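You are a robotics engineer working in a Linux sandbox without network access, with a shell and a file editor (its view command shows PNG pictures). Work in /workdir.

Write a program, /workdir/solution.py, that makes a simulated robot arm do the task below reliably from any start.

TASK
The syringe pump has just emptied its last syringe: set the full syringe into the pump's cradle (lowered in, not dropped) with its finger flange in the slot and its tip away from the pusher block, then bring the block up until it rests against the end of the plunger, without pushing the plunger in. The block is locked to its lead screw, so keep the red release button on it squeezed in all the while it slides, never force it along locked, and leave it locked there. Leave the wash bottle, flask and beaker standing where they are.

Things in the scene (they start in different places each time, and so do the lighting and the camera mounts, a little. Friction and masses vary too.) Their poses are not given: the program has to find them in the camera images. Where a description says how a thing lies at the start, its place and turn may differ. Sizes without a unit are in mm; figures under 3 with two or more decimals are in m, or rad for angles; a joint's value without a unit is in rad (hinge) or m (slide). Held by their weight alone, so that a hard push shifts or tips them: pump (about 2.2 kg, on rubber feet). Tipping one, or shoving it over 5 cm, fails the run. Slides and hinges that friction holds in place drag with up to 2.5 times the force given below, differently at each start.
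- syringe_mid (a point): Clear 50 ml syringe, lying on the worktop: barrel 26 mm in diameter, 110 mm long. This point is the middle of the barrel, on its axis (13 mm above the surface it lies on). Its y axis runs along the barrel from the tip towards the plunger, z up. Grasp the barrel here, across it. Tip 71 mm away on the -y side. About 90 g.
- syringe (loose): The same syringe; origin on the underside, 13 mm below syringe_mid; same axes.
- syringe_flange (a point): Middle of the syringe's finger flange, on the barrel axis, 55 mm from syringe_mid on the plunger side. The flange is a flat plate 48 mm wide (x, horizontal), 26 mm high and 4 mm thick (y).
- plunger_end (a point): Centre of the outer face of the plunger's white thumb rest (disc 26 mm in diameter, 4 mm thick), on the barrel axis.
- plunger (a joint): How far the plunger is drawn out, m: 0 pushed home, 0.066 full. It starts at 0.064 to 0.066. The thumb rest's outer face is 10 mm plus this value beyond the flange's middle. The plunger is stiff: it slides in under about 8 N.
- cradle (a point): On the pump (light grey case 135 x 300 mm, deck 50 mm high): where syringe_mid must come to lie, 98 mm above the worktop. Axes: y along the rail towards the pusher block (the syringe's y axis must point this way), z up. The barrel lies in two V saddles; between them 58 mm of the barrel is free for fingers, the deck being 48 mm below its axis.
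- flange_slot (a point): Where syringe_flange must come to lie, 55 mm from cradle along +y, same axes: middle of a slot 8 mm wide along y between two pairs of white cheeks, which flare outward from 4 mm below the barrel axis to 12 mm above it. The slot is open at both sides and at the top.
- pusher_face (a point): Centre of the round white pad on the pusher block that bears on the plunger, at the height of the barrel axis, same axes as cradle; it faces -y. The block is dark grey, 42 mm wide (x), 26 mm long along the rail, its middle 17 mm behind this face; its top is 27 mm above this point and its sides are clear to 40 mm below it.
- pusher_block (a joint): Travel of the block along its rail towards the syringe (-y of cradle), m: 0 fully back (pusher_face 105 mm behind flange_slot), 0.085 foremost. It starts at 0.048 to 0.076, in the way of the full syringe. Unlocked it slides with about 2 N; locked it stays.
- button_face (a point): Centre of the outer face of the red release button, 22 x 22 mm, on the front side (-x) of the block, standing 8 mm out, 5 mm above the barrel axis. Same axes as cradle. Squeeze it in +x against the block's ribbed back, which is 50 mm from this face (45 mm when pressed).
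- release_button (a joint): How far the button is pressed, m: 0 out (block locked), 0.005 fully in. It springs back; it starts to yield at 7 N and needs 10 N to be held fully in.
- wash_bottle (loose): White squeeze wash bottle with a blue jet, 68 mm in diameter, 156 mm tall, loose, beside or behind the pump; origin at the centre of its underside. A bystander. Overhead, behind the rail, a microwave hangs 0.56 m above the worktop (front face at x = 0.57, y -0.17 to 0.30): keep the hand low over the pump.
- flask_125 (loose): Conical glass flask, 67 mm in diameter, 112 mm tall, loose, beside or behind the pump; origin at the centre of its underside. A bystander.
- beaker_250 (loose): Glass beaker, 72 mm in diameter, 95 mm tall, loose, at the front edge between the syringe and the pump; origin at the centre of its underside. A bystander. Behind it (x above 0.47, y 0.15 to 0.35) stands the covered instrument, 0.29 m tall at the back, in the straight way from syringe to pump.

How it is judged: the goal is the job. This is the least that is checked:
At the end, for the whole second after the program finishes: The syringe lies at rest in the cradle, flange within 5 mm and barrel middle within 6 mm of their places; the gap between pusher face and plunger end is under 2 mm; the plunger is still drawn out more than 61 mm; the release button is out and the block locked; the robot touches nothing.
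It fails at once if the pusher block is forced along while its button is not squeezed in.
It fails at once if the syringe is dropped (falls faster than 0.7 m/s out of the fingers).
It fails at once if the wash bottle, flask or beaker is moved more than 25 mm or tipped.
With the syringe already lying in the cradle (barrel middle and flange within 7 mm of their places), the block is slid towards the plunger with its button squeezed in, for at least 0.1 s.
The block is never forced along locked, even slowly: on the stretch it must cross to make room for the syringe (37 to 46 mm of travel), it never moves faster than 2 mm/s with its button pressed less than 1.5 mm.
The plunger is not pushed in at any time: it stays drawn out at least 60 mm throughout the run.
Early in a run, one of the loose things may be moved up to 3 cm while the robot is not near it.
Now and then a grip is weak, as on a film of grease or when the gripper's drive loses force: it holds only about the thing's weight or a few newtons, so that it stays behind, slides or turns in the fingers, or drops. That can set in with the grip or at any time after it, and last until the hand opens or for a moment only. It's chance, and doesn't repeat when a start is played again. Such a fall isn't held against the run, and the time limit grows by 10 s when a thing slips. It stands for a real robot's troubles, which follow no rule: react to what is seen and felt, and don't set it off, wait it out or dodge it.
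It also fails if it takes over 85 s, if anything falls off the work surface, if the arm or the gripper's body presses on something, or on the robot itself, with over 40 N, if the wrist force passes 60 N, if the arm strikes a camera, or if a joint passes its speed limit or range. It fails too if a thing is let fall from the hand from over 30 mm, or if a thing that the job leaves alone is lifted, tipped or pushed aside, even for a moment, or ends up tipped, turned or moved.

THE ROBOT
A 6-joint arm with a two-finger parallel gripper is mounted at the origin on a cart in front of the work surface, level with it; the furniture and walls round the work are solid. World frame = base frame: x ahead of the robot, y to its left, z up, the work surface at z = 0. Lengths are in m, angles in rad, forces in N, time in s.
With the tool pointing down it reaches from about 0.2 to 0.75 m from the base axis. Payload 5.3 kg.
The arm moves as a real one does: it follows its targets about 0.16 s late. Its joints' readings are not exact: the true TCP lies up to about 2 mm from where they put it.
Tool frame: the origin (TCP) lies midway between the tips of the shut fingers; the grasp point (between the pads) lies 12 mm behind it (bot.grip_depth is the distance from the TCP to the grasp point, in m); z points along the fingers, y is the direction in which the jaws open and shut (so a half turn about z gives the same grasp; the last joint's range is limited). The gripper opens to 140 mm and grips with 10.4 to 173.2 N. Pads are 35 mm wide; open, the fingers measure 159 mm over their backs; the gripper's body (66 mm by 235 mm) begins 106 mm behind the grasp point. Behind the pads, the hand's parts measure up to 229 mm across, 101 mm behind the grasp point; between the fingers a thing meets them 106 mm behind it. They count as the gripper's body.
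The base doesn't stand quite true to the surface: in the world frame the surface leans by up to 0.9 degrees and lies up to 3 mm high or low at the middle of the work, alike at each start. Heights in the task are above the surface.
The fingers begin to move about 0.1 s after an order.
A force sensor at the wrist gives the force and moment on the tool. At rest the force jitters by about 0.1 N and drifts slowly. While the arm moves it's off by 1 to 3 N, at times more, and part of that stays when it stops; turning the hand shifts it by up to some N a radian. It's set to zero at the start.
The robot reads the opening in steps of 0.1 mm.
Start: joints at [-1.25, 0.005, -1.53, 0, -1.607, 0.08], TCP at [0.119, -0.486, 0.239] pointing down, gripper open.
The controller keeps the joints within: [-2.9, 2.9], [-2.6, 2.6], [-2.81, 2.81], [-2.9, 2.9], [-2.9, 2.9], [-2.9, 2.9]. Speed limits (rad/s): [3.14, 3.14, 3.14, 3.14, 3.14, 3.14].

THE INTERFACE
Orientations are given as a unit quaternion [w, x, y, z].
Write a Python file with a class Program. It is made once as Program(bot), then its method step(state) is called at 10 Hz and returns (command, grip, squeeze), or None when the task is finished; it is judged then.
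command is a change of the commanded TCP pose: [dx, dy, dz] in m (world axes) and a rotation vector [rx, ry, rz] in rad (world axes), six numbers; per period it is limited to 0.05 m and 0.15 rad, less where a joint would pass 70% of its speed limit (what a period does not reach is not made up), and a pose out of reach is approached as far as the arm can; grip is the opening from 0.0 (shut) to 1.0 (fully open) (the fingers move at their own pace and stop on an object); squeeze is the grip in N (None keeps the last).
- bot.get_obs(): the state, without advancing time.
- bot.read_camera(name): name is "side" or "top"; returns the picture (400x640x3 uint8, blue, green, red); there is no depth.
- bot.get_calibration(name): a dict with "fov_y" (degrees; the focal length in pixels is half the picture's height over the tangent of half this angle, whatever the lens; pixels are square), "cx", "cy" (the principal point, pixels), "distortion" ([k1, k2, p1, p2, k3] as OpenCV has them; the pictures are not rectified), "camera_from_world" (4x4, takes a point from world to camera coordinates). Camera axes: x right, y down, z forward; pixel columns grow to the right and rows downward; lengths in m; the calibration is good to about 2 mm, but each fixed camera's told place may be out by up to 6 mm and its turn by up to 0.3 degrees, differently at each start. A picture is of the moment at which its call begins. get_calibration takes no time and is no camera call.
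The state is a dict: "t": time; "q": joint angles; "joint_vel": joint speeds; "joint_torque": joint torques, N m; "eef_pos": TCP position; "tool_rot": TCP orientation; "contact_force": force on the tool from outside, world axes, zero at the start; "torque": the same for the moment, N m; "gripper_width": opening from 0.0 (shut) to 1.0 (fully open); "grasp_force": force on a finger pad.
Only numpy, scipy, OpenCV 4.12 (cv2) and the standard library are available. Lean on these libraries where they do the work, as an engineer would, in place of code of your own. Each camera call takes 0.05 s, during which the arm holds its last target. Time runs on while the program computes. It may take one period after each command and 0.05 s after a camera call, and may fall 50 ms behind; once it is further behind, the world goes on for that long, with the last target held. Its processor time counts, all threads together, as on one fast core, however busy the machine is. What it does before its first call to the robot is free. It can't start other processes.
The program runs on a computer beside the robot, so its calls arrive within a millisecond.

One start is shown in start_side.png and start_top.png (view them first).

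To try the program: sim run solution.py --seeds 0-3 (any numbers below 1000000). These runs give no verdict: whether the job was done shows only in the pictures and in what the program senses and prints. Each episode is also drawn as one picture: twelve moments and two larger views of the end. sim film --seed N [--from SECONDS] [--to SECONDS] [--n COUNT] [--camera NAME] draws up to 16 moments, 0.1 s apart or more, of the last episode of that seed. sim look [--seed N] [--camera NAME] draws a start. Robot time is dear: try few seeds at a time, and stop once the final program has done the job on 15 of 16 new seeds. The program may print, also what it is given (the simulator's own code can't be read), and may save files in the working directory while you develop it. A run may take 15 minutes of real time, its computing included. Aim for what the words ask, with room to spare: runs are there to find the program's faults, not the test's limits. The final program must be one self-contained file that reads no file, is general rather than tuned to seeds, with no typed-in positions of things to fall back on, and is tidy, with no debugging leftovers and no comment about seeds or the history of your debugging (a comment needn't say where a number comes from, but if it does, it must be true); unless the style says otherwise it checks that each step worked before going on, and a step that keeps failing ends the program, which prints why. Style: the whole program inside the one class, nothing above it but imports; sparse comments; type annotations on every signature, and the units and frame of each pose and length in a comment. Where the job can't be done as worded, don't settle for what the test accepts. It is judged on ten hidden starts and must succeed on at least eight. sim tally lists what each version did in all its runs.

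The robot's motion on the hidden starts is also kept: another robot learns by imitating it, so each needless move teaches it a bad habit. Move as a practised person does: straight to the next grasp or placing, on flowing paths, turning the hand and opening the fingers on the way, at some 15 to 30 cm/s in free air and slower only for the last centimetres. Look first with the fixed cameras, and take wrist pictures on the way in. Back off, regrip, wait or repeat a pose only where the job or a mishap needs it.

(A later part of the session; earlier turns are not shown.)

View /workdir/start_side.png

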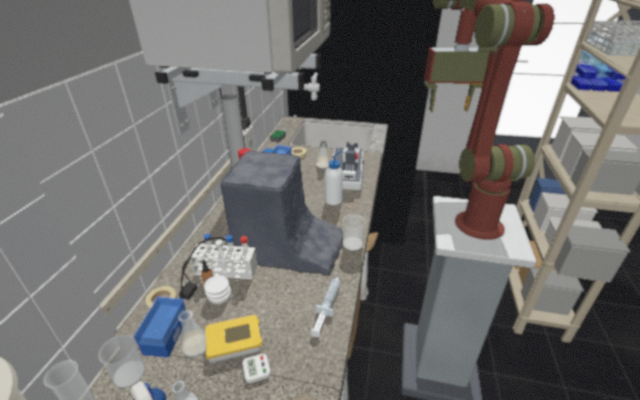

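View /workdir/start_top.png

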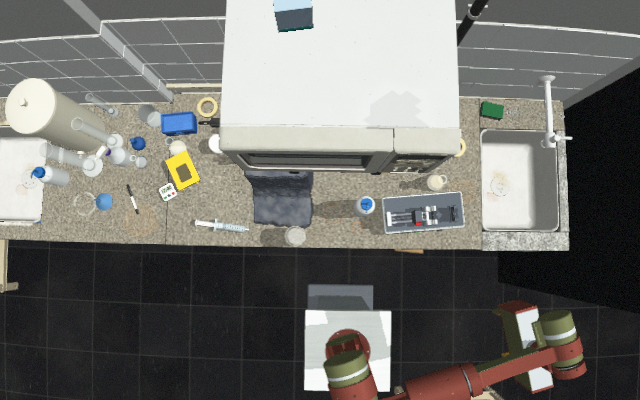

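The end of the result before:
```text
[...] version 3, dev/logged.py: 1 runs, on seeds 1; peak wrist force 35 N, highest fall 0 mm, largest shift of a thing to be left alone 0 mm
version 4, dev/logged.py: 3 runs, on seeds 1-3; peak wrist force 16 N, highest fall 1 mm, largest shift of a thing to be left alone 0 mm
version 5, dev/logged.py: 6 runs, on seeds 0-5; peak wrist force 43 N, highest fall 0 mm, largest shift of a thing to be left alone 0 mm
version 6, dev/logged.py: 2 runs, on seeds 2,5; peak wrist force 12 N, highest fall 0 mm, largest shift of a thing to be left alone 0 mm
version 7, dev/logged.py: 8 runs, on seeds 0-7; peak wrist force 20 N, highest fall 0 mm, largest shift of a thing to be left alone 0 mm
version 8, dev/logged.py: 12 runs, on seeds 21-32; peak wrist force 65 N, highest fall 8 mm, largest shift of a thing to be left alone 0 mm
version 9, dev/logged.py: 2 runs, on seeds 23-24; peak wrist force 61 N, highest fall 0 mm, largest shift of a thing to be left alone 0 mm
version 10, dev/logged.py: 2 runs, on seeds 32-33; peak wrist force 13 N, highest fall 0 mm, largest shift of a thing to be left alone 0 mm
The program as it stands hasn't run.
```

```bash
cd /workdir; sed -n 300,570p solution.py
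```

```bash
cd /workdir/dev; python3 -c "
from common import *
D=pickle.load(open('logs/056219.pkl','rb'))
np.set_printoptions(precision=4,suppress=True,linewidth=200)
for l in D['log'][-4:]:
    st=l['st'];print(st['t'],st['eef_pos'],st['contact_force'],st['torque'],st['grasp_force'],l['sent'])
"; cat common.py; ls; ls ../pics | head -50
```

```text
        if height > self.SEATED:
            self._say("the flange may not be in its slot; feeling for it")
            yield from self._centre_flange()
            height = yield from self._lower(press=True)
        if height > self.LEDGE - 0.002:
            raise RuntimeError("the syringe does not go down into the cradle")
        yield from self._open(0.060)
        return True

    def _lower(self, press: bool) -> Generator[None, None, float]:
        """Go down until the syringe touches; returns the height (m) above the seat pose.
        With press, go on in a light grip so that a syringe that has turned in it lies down flat."""
        seat_z, across = self._seat_pose()[2], self._pump_axes()[0]
        recent = deque([self._force()], maxlen=6)
        if press:
            self.squeeze = self.LIGHT_SQUEEZE
        for _ in range(100):
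            height = self.state["eef_pos"][2] - seat_z
            if not press:
                self.zero = np.median(recent, axis=0)
                recent.append(self._force())
            force = self._force() - self.zero
            limit = 10 if press and height > self.SEATED else 2.2 if height < 0.03 else 3.5
            if force[2] > limit or np.linalg.norm(force) > limit + 4 or height < -0.004 or not self._holding():
                break
            speed = np.clip(3 * (self.sent[2] - seat_z - 0.014), 0.014 if height > 0.007 else 0.009,
                            0.02 if press else 0.06)
            sideways = force * [1, 1, 0] if press else across * (force @ across)
            yield from self._nudge(self._give(sideways) - [0, 0, speed * self.PERIOD])
        print("seat", height, force)
        self._halt()
        return height

    def _centre_flange(self) -> Generator[None, None, None]:
        """Lift the syringe clear, feel the cheeks on both sides of the flange and go midway."""
        along = self._pump_axes()[1]
        self.squeeze = self.SYRINGE_SQUEEZE
        yield from self._feel(np.array([0, 0, 1.0]), 0.002, 0.015, 15)
        yield from self._wait(4)
        self.zero = self._force()
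        first = yield from self._feel(along, 0.010, 0.006, 1.8)
        second = yield from self._feel(-along, 0.014, 0.006, 1.8)
        print("walls", self._to_local(self.pump, first), self._to_local(self.pump, second))
        yield from self._nudge(along * ((first - second) @ along) / 2)
        yield from self._wait(7)

    def _regrip(self) -> Generator[None, None, bool]:
        """Take a new grip on a syringe lying in or on the cradle; returns whether there is one."""
        yield from self._open(0.055)
        yield from self._wait(3)
        self.zero = self._force()
        drop = self.state["eef_pos"][2] - self._seat_pose()[2] - 0.002
        yield from self._feel(np.array([0, 0, -1.0]), drop, 0.02, 4)
        self.opening, self.squeeze = 0.0, self.LIGHT_SQUEEZE
        yield from self._wait(5)
        return self._holding()

    def _lay_back(self) -> Generator[None, None, None]:
        """Lay a hanging syringe on the worktop, swinging it down about the end that touches first."""
        lying = self._syringe_pose(self.picked_from, self.WORKTOP_Z + self.RADIUS)
        tipward = self._to_world(np.r_[0, 0, self.picked_from[2]], np.array([0, -1.0, 0]))
        length = self.PLUNGER_END - self.GRIP_Y
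        above = self._at_lane_height(lying) - np.r_[0.05 * tipward, 0, 0, 0]
        if self.trail[-1][1] < 0:
            wide = np.array([-0.05, 0, 0.035, 0, 0, 0])  # round the bystanders
            yield from self._go(self._lane(self.trail[-1][1], self.trail[-1]) + wide, 0.2)
            yield from self._go(self._lane(self.LANE_END_Y, self.trail[-1]) + wide, self.FAST)
        yield from self._go(above, 0.2)
        yield from self._go(np.r_[above[:2], lying[2] + length + 0.015, above[3:]], 0.15)
        yield from self._wait(5)
        self.zero = self._force()
        touch = yield from self._feel(np.array([0, 0, -1.0]), length, 0.018, 1.3)
        if self._holding():
            self.squeeze = self.LIGHT_SQUEEZE
            droop = np.arcsin(np.clip((touch[2] - lying[2] - 0.003) / length, 0, 0.99))
            pivot = np.r_[touch[:2], lying[2] + 0.008] - length * np.cos(droop) * tipward
            for angle in np.linspace(droop, 0, 9)[1:]:
                point = pivot + length * (np.cos(angle) * tipward + [0, 0, np.sin(angle)])
                yield from self._go(np.r_[point, lying[3:]], 0.06)
            yield from self._wait(4)

    def _stand_back(self) -> Generator[None, None, None]:
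        """Take the open hand out of the top camera's view of the worktop."""
        self._hold(self.sent)
        self.opening = self.SYRINGE_OPENING
        yield from self._wait(2)
        here = self.trail[-1]
        yield from self._go(self._at_lane_height(here), self.FAST)
        yield from self._go(self._lane(here[1], here), self.FAST)
        yield from self._go(np.r_[0.28, 0.6 * here[1], self.LANE_Z, here[3], 0, 0], self.FAST)
        yield from self._wait(5)

    def _holding(self) -> bool:
        return 0.020 < self._width() < 0.030

    # ---- Poses ----

    def _lean(self, y: float) -> float:
        """Lean (rad) towards the pump's -y that clears the microwave with the TCP at pump y (m)."""
        excess = self._to_world(self.pump, np.array([self.RAIL_X, y, 0]))[1] - self.WRIST_MAX_Y
        return float(np.arcsin(np.clip(excess / self.WRIST_LENGTH, 0, 0.66)))

    def _pose(self, place: np.ndarray, point: list[float], lean: float, flip: float) -> np.ndarray:
        """Hand pose at a point (m, the thing's frame), leaning (rad) to its -y, turned by flip (rad)."""
        yaw = place[2]
        return np.r_[self._to_world(place, np.array(point)), yaw + flip, lean * np.cos(yaw), lean * np.sin(yaw)]

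    def _block_pose(self, along: float, height: float) -> np.ndarray:
        """Hand pose along (m, pump y) from and height (m) above the grip on the block."""
        lean = max(self._lean(self.BLOCK_CLEAR_Y), 0.33)  # also keeps the button in the camera's view
        flip = np.pi * round((self.sent[3] - self.pump[2]) / np.pi)
        y = self.block_y + along + self.bot.grip_depth * np.sin(lean)
        z = self.WORKTOP_Z + self.BUTTON_Z + height - self.bot.grip_depth * np.cos(lean)
        return self._pose(self.pump, [self.RAIL_X - 0.002, y, z], lean, flip)

    def _syringe_pose(self, place: np.ndarray, z: float, aside: float = 0.0) -> np.ndarray:
        """Hand pose gripping a syringe at a place with its axis at z (m), aside (m) along its x.
        The pads end 4 mm above its underside."""
        depth = self.RADIUS - 0.004 - self.PAD_HALF * np.sin(self.grip_lean)
        point = [aside, self.GRIP_Y + depth * np.tan(self.grip_lean), z - depth]
        return self._pose(place, point, self.grip_lean, self.grip_flip)

    def _seat_pose(self) -> np.ndarray:
        """Hand pose with the held syringe in the cradle."""
        middle = self._to_world(self.pump, np.array([self.RAIL_X, self.CRADLE_Y + self.grip_shift, 0]))
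        return self._syringe_pose(np.r_[middle[:2], self.pump[2]], self.WORKTOP_Z + self.AXIS_Z)

    def _choose_grip(self, syringe: np.ndarray) -> np.ndarray:
        """Choose the grip that turns the hand least within the last joint's range;
        returns the syringe's place with its yaw unwound to suit."""
        middle = np.arctan2(syringe[1], syringe[0]) + np.pi / 2 + 0.06  # hand yaw at mid range
        options = [(abs(yaw + flip - self.sent[3]) + abs(yaw - self.pump[2]), yaw, flip)
                   for yaw in syringe[2] + 2 * np.pi * np.arange(-1, 2) for flip in (0, np.pi)
                   if abs(yaw + flip - middle) < 2.7]
        _, yaw, self.grip_flip = min(options)
        self.grip_lean = self._lean(self.CRADLE_Y)
        return np.r_[syringe[:2], yaw]

    def _finger_room(self, syringe: np.ndarray) -> float:
        """Shift (m) along the syringe's x that keeps the open fingers off the covered instrument."""
        front, near, far = self.INSTRUMENT
        half = self.SYRINGE_OPENING / 2 + self.FINGER_THICKNESS
        corners = self._sheet(np.array([-half, half]), self.GRIP_Y + np.array([-1, 0, 1]) * self.PAD_HALF, 0)

        def crowding(aside: float) -> float:
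            x, y, _ = self._to_world(syringe, corners + [aside, 0, 0]).T
            return max(np.min([x - front, y - near, far - y], axis=0).max() + 0.005, 0) + 0.01 * abs(aside)

        return min(0.0015 * np.arange(-3, 4), key=crowding)

    def _lane(self, y: float, like: np.ndarray) -> np.ndarray:
        """Hand pose at y (m) on the lane, turned like another pose but not leaning to the microwave."""
        return np.r_[self.LANE_X, y, self.LANE_Z, like[3], like[4], min(like[5], 0)]

    def _at_lane_height(self, pose: np.ndarray) -> np.ndarray:
        """The hand pose raised so that the hand's body is higher than the covered instrument."""
        return np.r_[pose[:2], self.LANE_Z, pose[3:]]

    @staticmethod
    def _up(height: float) -> np.ndarray:
        """Change of hand pose that raises it by height (m)."""
        return np.array([0, 0, height, 0, 0, 0])

    def _pump_axes(self) -> np.ndarray:
        """World directions across and along the rail."""
        return Rotation.from_euler("z", self.pump[2]).as_matrix().T[:2]

    @staticmethod
    def _to_world(place: np.ndarray, points: np.ndarray) -> np.ndarray:
        """Points (..., 3; m) from a thing's frame to the world's."""
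        return points @ Rotation.from_euler("z", place[2]).as_matrix().T + [place[0], place[1], 0]

    def _to_local(self, place: np.ndarray, points: np.ndarray) -> np.ndarray:
        """Points (..., 3; m) from the world's frame to a thing's."""
        return self._to_world(np.array([0, 0, -place[2]]), points - [place[0], place[1], 0])

    @staticmethod
    def _rotation(pose: np.ndarray) -> Rotation:
        """Tool orientation of a hand pose."""
        turn = Rotation.from_euler("xz", [np.pi, pose[3] - np.pi / 2])
        return Rotation.from_rotvec([pose[4], pose[5], 0]) * turn

    # ---- Moving and feeling ----

    def _tool_rotation(self) -> Rotation:
        return Rotation.from_quat(self.state["tool_rot"], scalar_first=True)

    def _force(self) -> np.ndarray:
        return np.array(self.state["contact_force"])

    def _width(self) -> float:
        """Opening of the fingers (m)."""
        return self.state["gripper_width"] * self.STROKE

    def _give(self, force: np.ndarray) -> np.ndarray:
        """Move (m) that gives way to a force (N)."""
        return np.clip((force - np.clip(force, -1, 1)) * self.YIELD, -0.001, 0.001)

    def _hold(self, pose: np.ndarray) -> None:
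        """Command a hand pose without smoothing."""
        self.trail.extend([pose] * self.trail.maxlen)

    def _halt(self) -> None:
        """Stop the hand where it is."""
        self._hold(np.r_[self.state["eef_pos"], self.sent[3:]])

    def _nudge(self, move: np.ndarray) -> Generator[None, None, None]:
        """Shift the target by move (m) in one period."""
        self._hold(self.trail[-1] + np.r_[move, 0, 0, 0])
        yield

    def _go(self, goal: np.ndarray, speed: float, short: float = 0.0,
            holding: bool = False) -> Generator[None, None, bool]:
        """Head for a hand pose at speed (m/s), until short (m) from it; the next move blends in.
        Returns False if the syringe should be held and is not."""
        start = self.trail[-1]
        change = goal - start
        length = np.linalg.norm(change[:3])
        duration = max(length / speed, np.linalg.norm(change[3:]) / self.TURN_RATE)
        periods = max(1, int(np.ceil(duration / self.PERIOD - 0.2)))
        for done in np.arange(1, periods + 1) / periods:
            if np.linalg.norm(self._force()) > 30:
                raise RuntimeError("the hand ran into something")
            if holding and not self._holding():
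                return False
            self.trail.append(start + change * done)
            yield
            if (1 - done) * length < short:
                break
        return True

    def _feel(self, way: np.ndarray, reach: float, speed: float,
              limit: float) -> Generator[None, None, np.ndarray]:
        """Move in a direction at speed (m/s) for reach (m) or until opposed by limit (N);
        returns where the TCP is (m)."""
        start = self.state["eef_pos"]
        for _ in range(90):
            if (self.state["eef_pos"] - start) @ way > reach or (self.zero - self._force()) @ way > limit:
                break
            yield from self._nudge(way * speed * self.PERIOD)
        self._halt()
        return self.state["eef_pos"]

    def _wait(self, periods: int) -> Generator[None, None, None]:
        for _ in range(periods):
            self.trail.append(self.trail[-1])
            yield

    def _open(self, opening: float) -> Generator[None, None, None]:
        """Open the fingers to opening (m) and wait until they are clear."""
        self.opening = opening
        for _ in range(15):
            yield from self._wait(1)
            if self._width() > opening - 0.016:
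                return
        raise RuntimeError("the gripper does not open")

    # ---- Cameras ----

    def _project(self, points: np.ndarray, camera: str = "top", error: np.ndarray | None = None) -> np.ndarray:
        """Pixels of world points (..., 3; m)."""
        if error is None:
            error = self.camera_error if camera == "top" else np.zeros(6)
        lens = self.calibration[camera]
        matrix = np.asarray(lens["camera_from_world"])
        seen = points @ matrix[:3, :3].T + matrix[:3, 3]
        seen = seen @ Rotation.from_rotvec(error[:3]).as_matrix().T + error[3:]
        x, y = seen[..., 0] / seen[..., 2], seen[..., 1] / seen[..., 2]
        k1, k2, p1, p2, k3 = lens["distortion"]
        r2 = x * x + y * y
        scale = 1 + r2 * (k1 + r2 * (k2 + r2 * k3)) + 2 * (p1 * y + p2 * x)
```

```text
9.8083 [0.4452 0.349  0.057 ] [ 0.3704 -0.5285 -0.6219] [ 0.0081  0.0055 -0.0102] 0.0 [ 0.4436  0.349   0.0367 -0.1613  0.      0.    ]
9.9083 [0.4445 0.3489 0.0489] [-0.6574 -0.0002  0.5358] [ 0.0029 -0.0143 -0.0176] 0.0 [ 0.4432  0.349   0.0296 -0.1613  0.      0.    ]
10.0083 [0.4439 0.3488 0.041 ] [ 0.1709 -0.4143 -0.2077] [ 0.0031 -0.0016  0.0023] 0.0 [ 0.4429  0.349   0.0232 -0.1613  0.      0.    ]
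10.1083 [0.4445 0.3491 0.0389] [-20.0608 -10.3532  70.6379] [-2.6703  3.54   -0.2696] 35.5186665058136 [ 0.4429  0.349   0.0232 -0.1613  0.      0.    ]
import numpy as np,cv2,pickle,glob
def K(c):
    f=200/np.tan(np.radians(c['fov_y'])/2); return np.array([[f,0,c['cx']],[0,f,c['cy']],[0,0,1]])
def proj(c,P):
    T=np.asarray(c['camera_from_world']);P=np.asarray(P,float);p=P@T[:3,:3].T+T[:3,3]
    x=p[...,:2]/p[...,2:];r2=(x**2).sum(-1,keepdims=True);x=x*(1+c['distortion'][0]*r2);k=K(c)
    return x*k[0,0]+k[:2,2]
def ortho(img,c,x0,x1,y0,y1,z,res):
    xs=np.arange(x1,x0,-res);ys=np.arange(y1,y0,-res)
    X,Y=np.meshgrid(xs,ys,indexing='ij');uv=proj(c,np.stack([X,Y,X*0+z],-1)).astype(np.float32)
    return cv2.remap(img,uv[...,0],uv[...,1],cv2.INTER_CUBIC)
tags='103713 098723 109711 097819 101329 100247 069113 076722'.split()
def load(t): return pickle.load(open('/workdir/dev/data/%s.pkl'%t,'rb'))
a.png
b.png
b.txt
batch.py
c.png
cap.py
common.py
data
edit1.py
edit2.py
edit3.py
edit4.py
edit5.py
ex1.pkl
ex1.py
h1.py
h2.py
h3.py
hv.py
inj1.txt
j1.py
kin.py
l1.py
logged.py
logs
looks
m1.py
p1.py
probe.txt
probe2.txt
pv.py
replay.py
run.sh
s1.py
sdbg.py
show.py
sum.py
t1.py
t2.py
wrap.txt
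film_10_1.png
film_13_1.png
film_13_2.png
film_13_3.png
film_19_0.png
film_19_1.png
film_19_2.png
film_19_3.png
film_19_4.png
film_19_5.png
film_20_2.png
film_21_5.png
film_29_0.png
film_29_1.png
film_29_2.png
film_29_3.png
film_29_4.png
film_29_5.png
film_29_6.png
film_29_7.png
film_41_21.png
film_41_22.png
film_41_23.png
film_41_24.png
film_41_25.png
film_41_26.png
film_41_27.png
film_41_28.png
film_41_29.png
film_41_30.png
film_41_31.png
film_41_32.png
film_43_23.png
film_43_24.png
film_45_32.png
film_45_33.png
film_9_5.png
look_1.png
part_0_2.png
```

```bash
cd /workdir/dev; python3 -c "
from common import *
D=pickle.load(open('logs/056219.pkl','rb'))
c=D['cal']['top']
P=[p for p in D['pics'] if p[0]=='top']
ims=[]
for p in (P[0],P[3],P[4]):
    o=ortho(p[2],c,0.36,0.66,0.1,0.55,0.013,0.0005)
    for x in (0.44,0.47,0.5): cv2.line(o,(0,int((0.66-x)/.0005)),(20,int((0.66-x)/.0005)),(0,0,255),1)
    for y in (0.15,0.35): cv2.line(o,(int((0.55-y)/.0005),0),(int((0.55-y)/.0005),20),(0,0,255),1)
    ims.append(o)
s=D['pics'][0][2]
s=cv2.resize(s,(900,600))
cv2.imwrite('a.png',np.vstack([np.hstack([ims[0],ims[1]]),np.hstack([ims[2],s])]))
"; cd ..; sim film --seed 23 --from 9.5 --to 10.1 --n 4 --camera side
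```

View /workdir/dev/a.png

```text
picture: /workdir/pics/part_1_23.png
Traceback (most recent call last):
  File "<string>", line 14, in <module>
    cv2.imwrite('a.png',np.vstack([np.hstack([ims[0],ims[1]]),np.hstack([ims[2],s])]))
                                                              ~~~~~~~~~^^^^^^^^^^^^
ValueError: all the input array dimensions except for the concatenation axis must match exactly, but along dimension 0, the array at index 0 has size 601 and the array at index 1 has size 600
```

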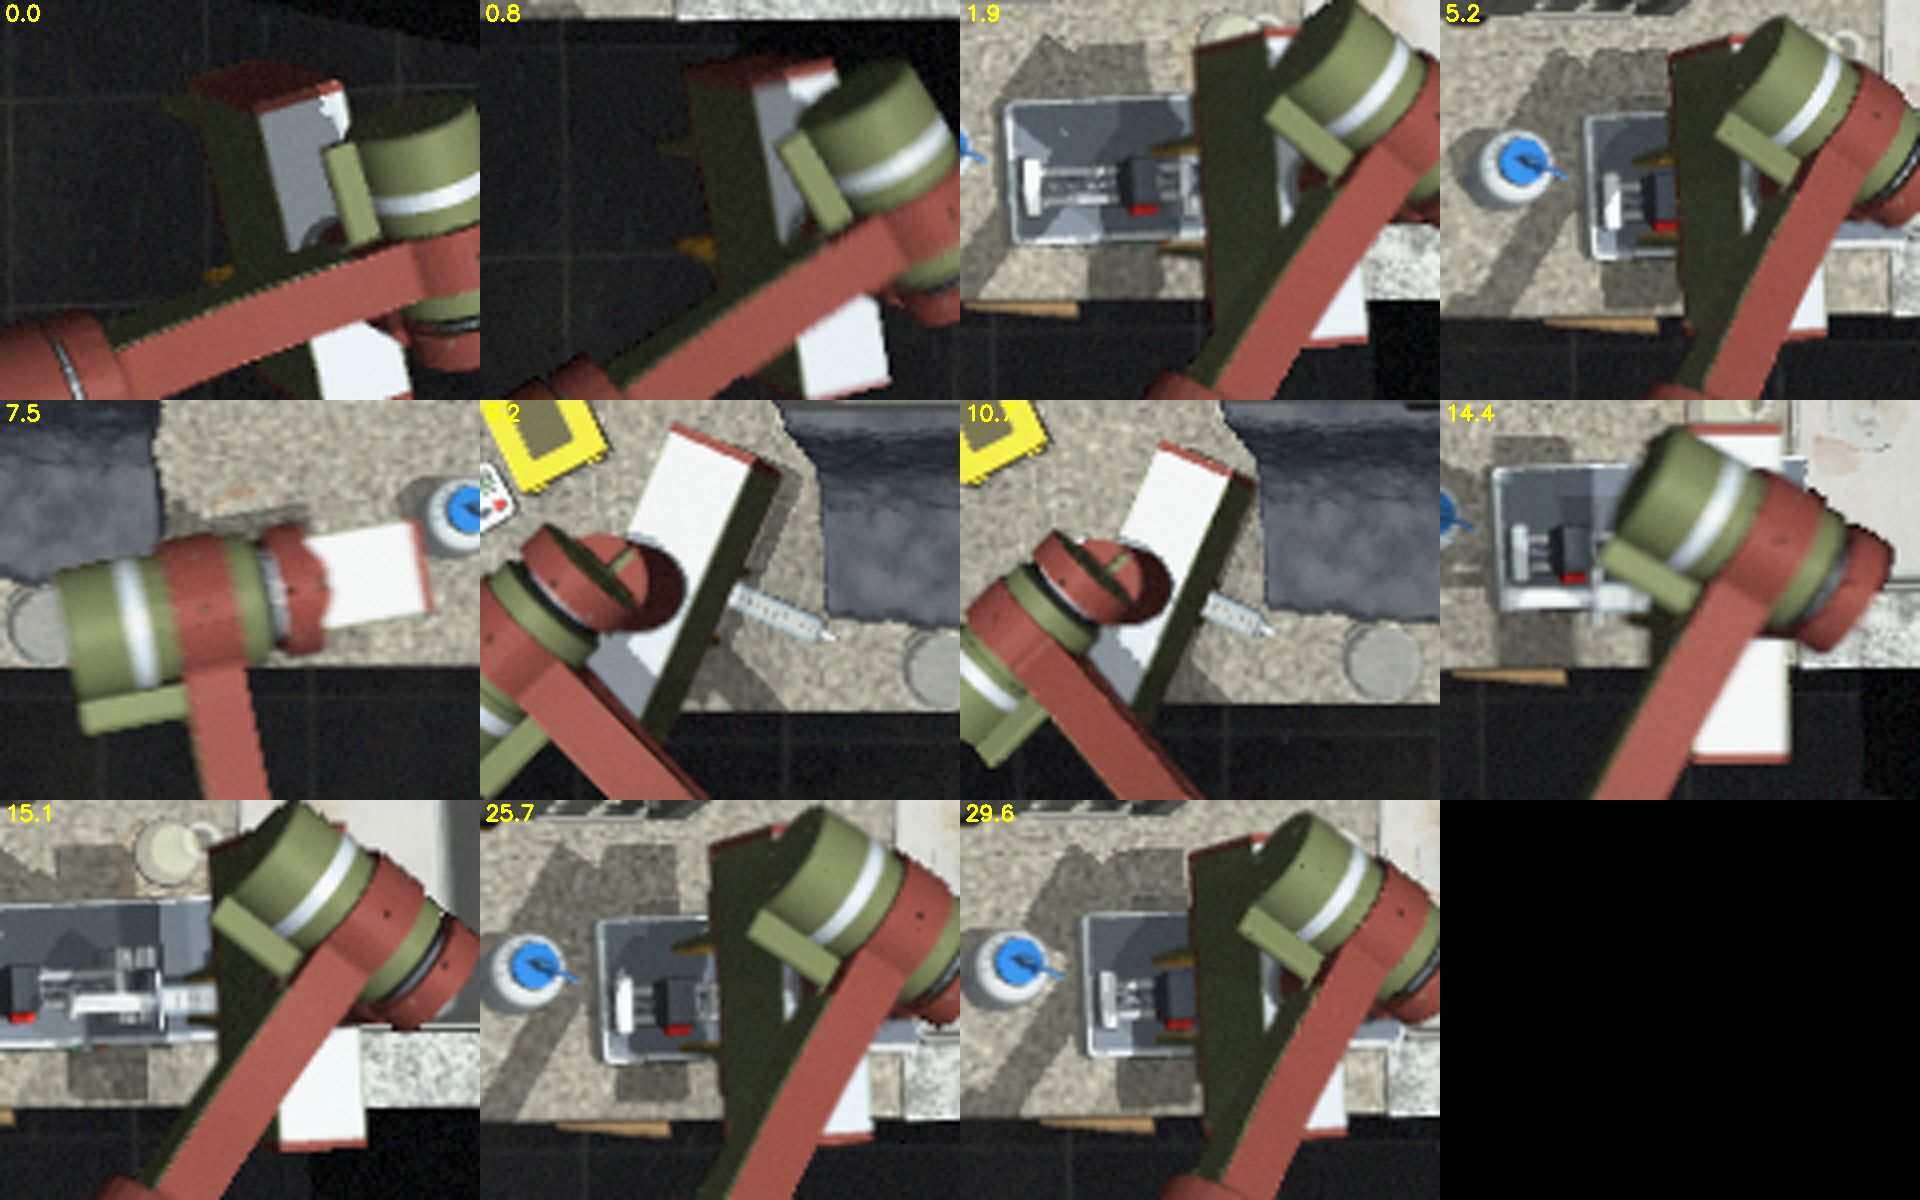

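```bash
cd /workdir/dev; python3 -c "
from common import *
D=pickle.load(open('logs/056219.pkl','rb'))
c=D['cal']['top']
P=[p for p in D['pics'] if p[0]=='top']
ims=[]
for p in (P[0],P[3],P[4]):
    o=ortho(p[2],c,0.36,0.66,0.1,0.55,0.013,0.0005)[:600,:900].copy()
    for x in (0.44,0.47,0.5): cv2.line(o,(0,int((0.66-x)/.0005)),(20,int((0.66-x)/.0005)),(0,0,255),1)
    for y in (0.15,0.35): cv2.line(o,(int((0.55-y)/.0005),0),(int((0.55-y)/.0005),20),(0,0,255),1)
    ims.append(o)
s=D['pics'][0][2]
s=cv2.resize(s,(900,600))
cv2.imwrite('a.png',np.vstack([np.hstack([ims[0],ims[1]]),np.hstack([ims[2],s])]))
"
```

View /workdir/dev/a.png

View /workdir/pics/part_1_23.png

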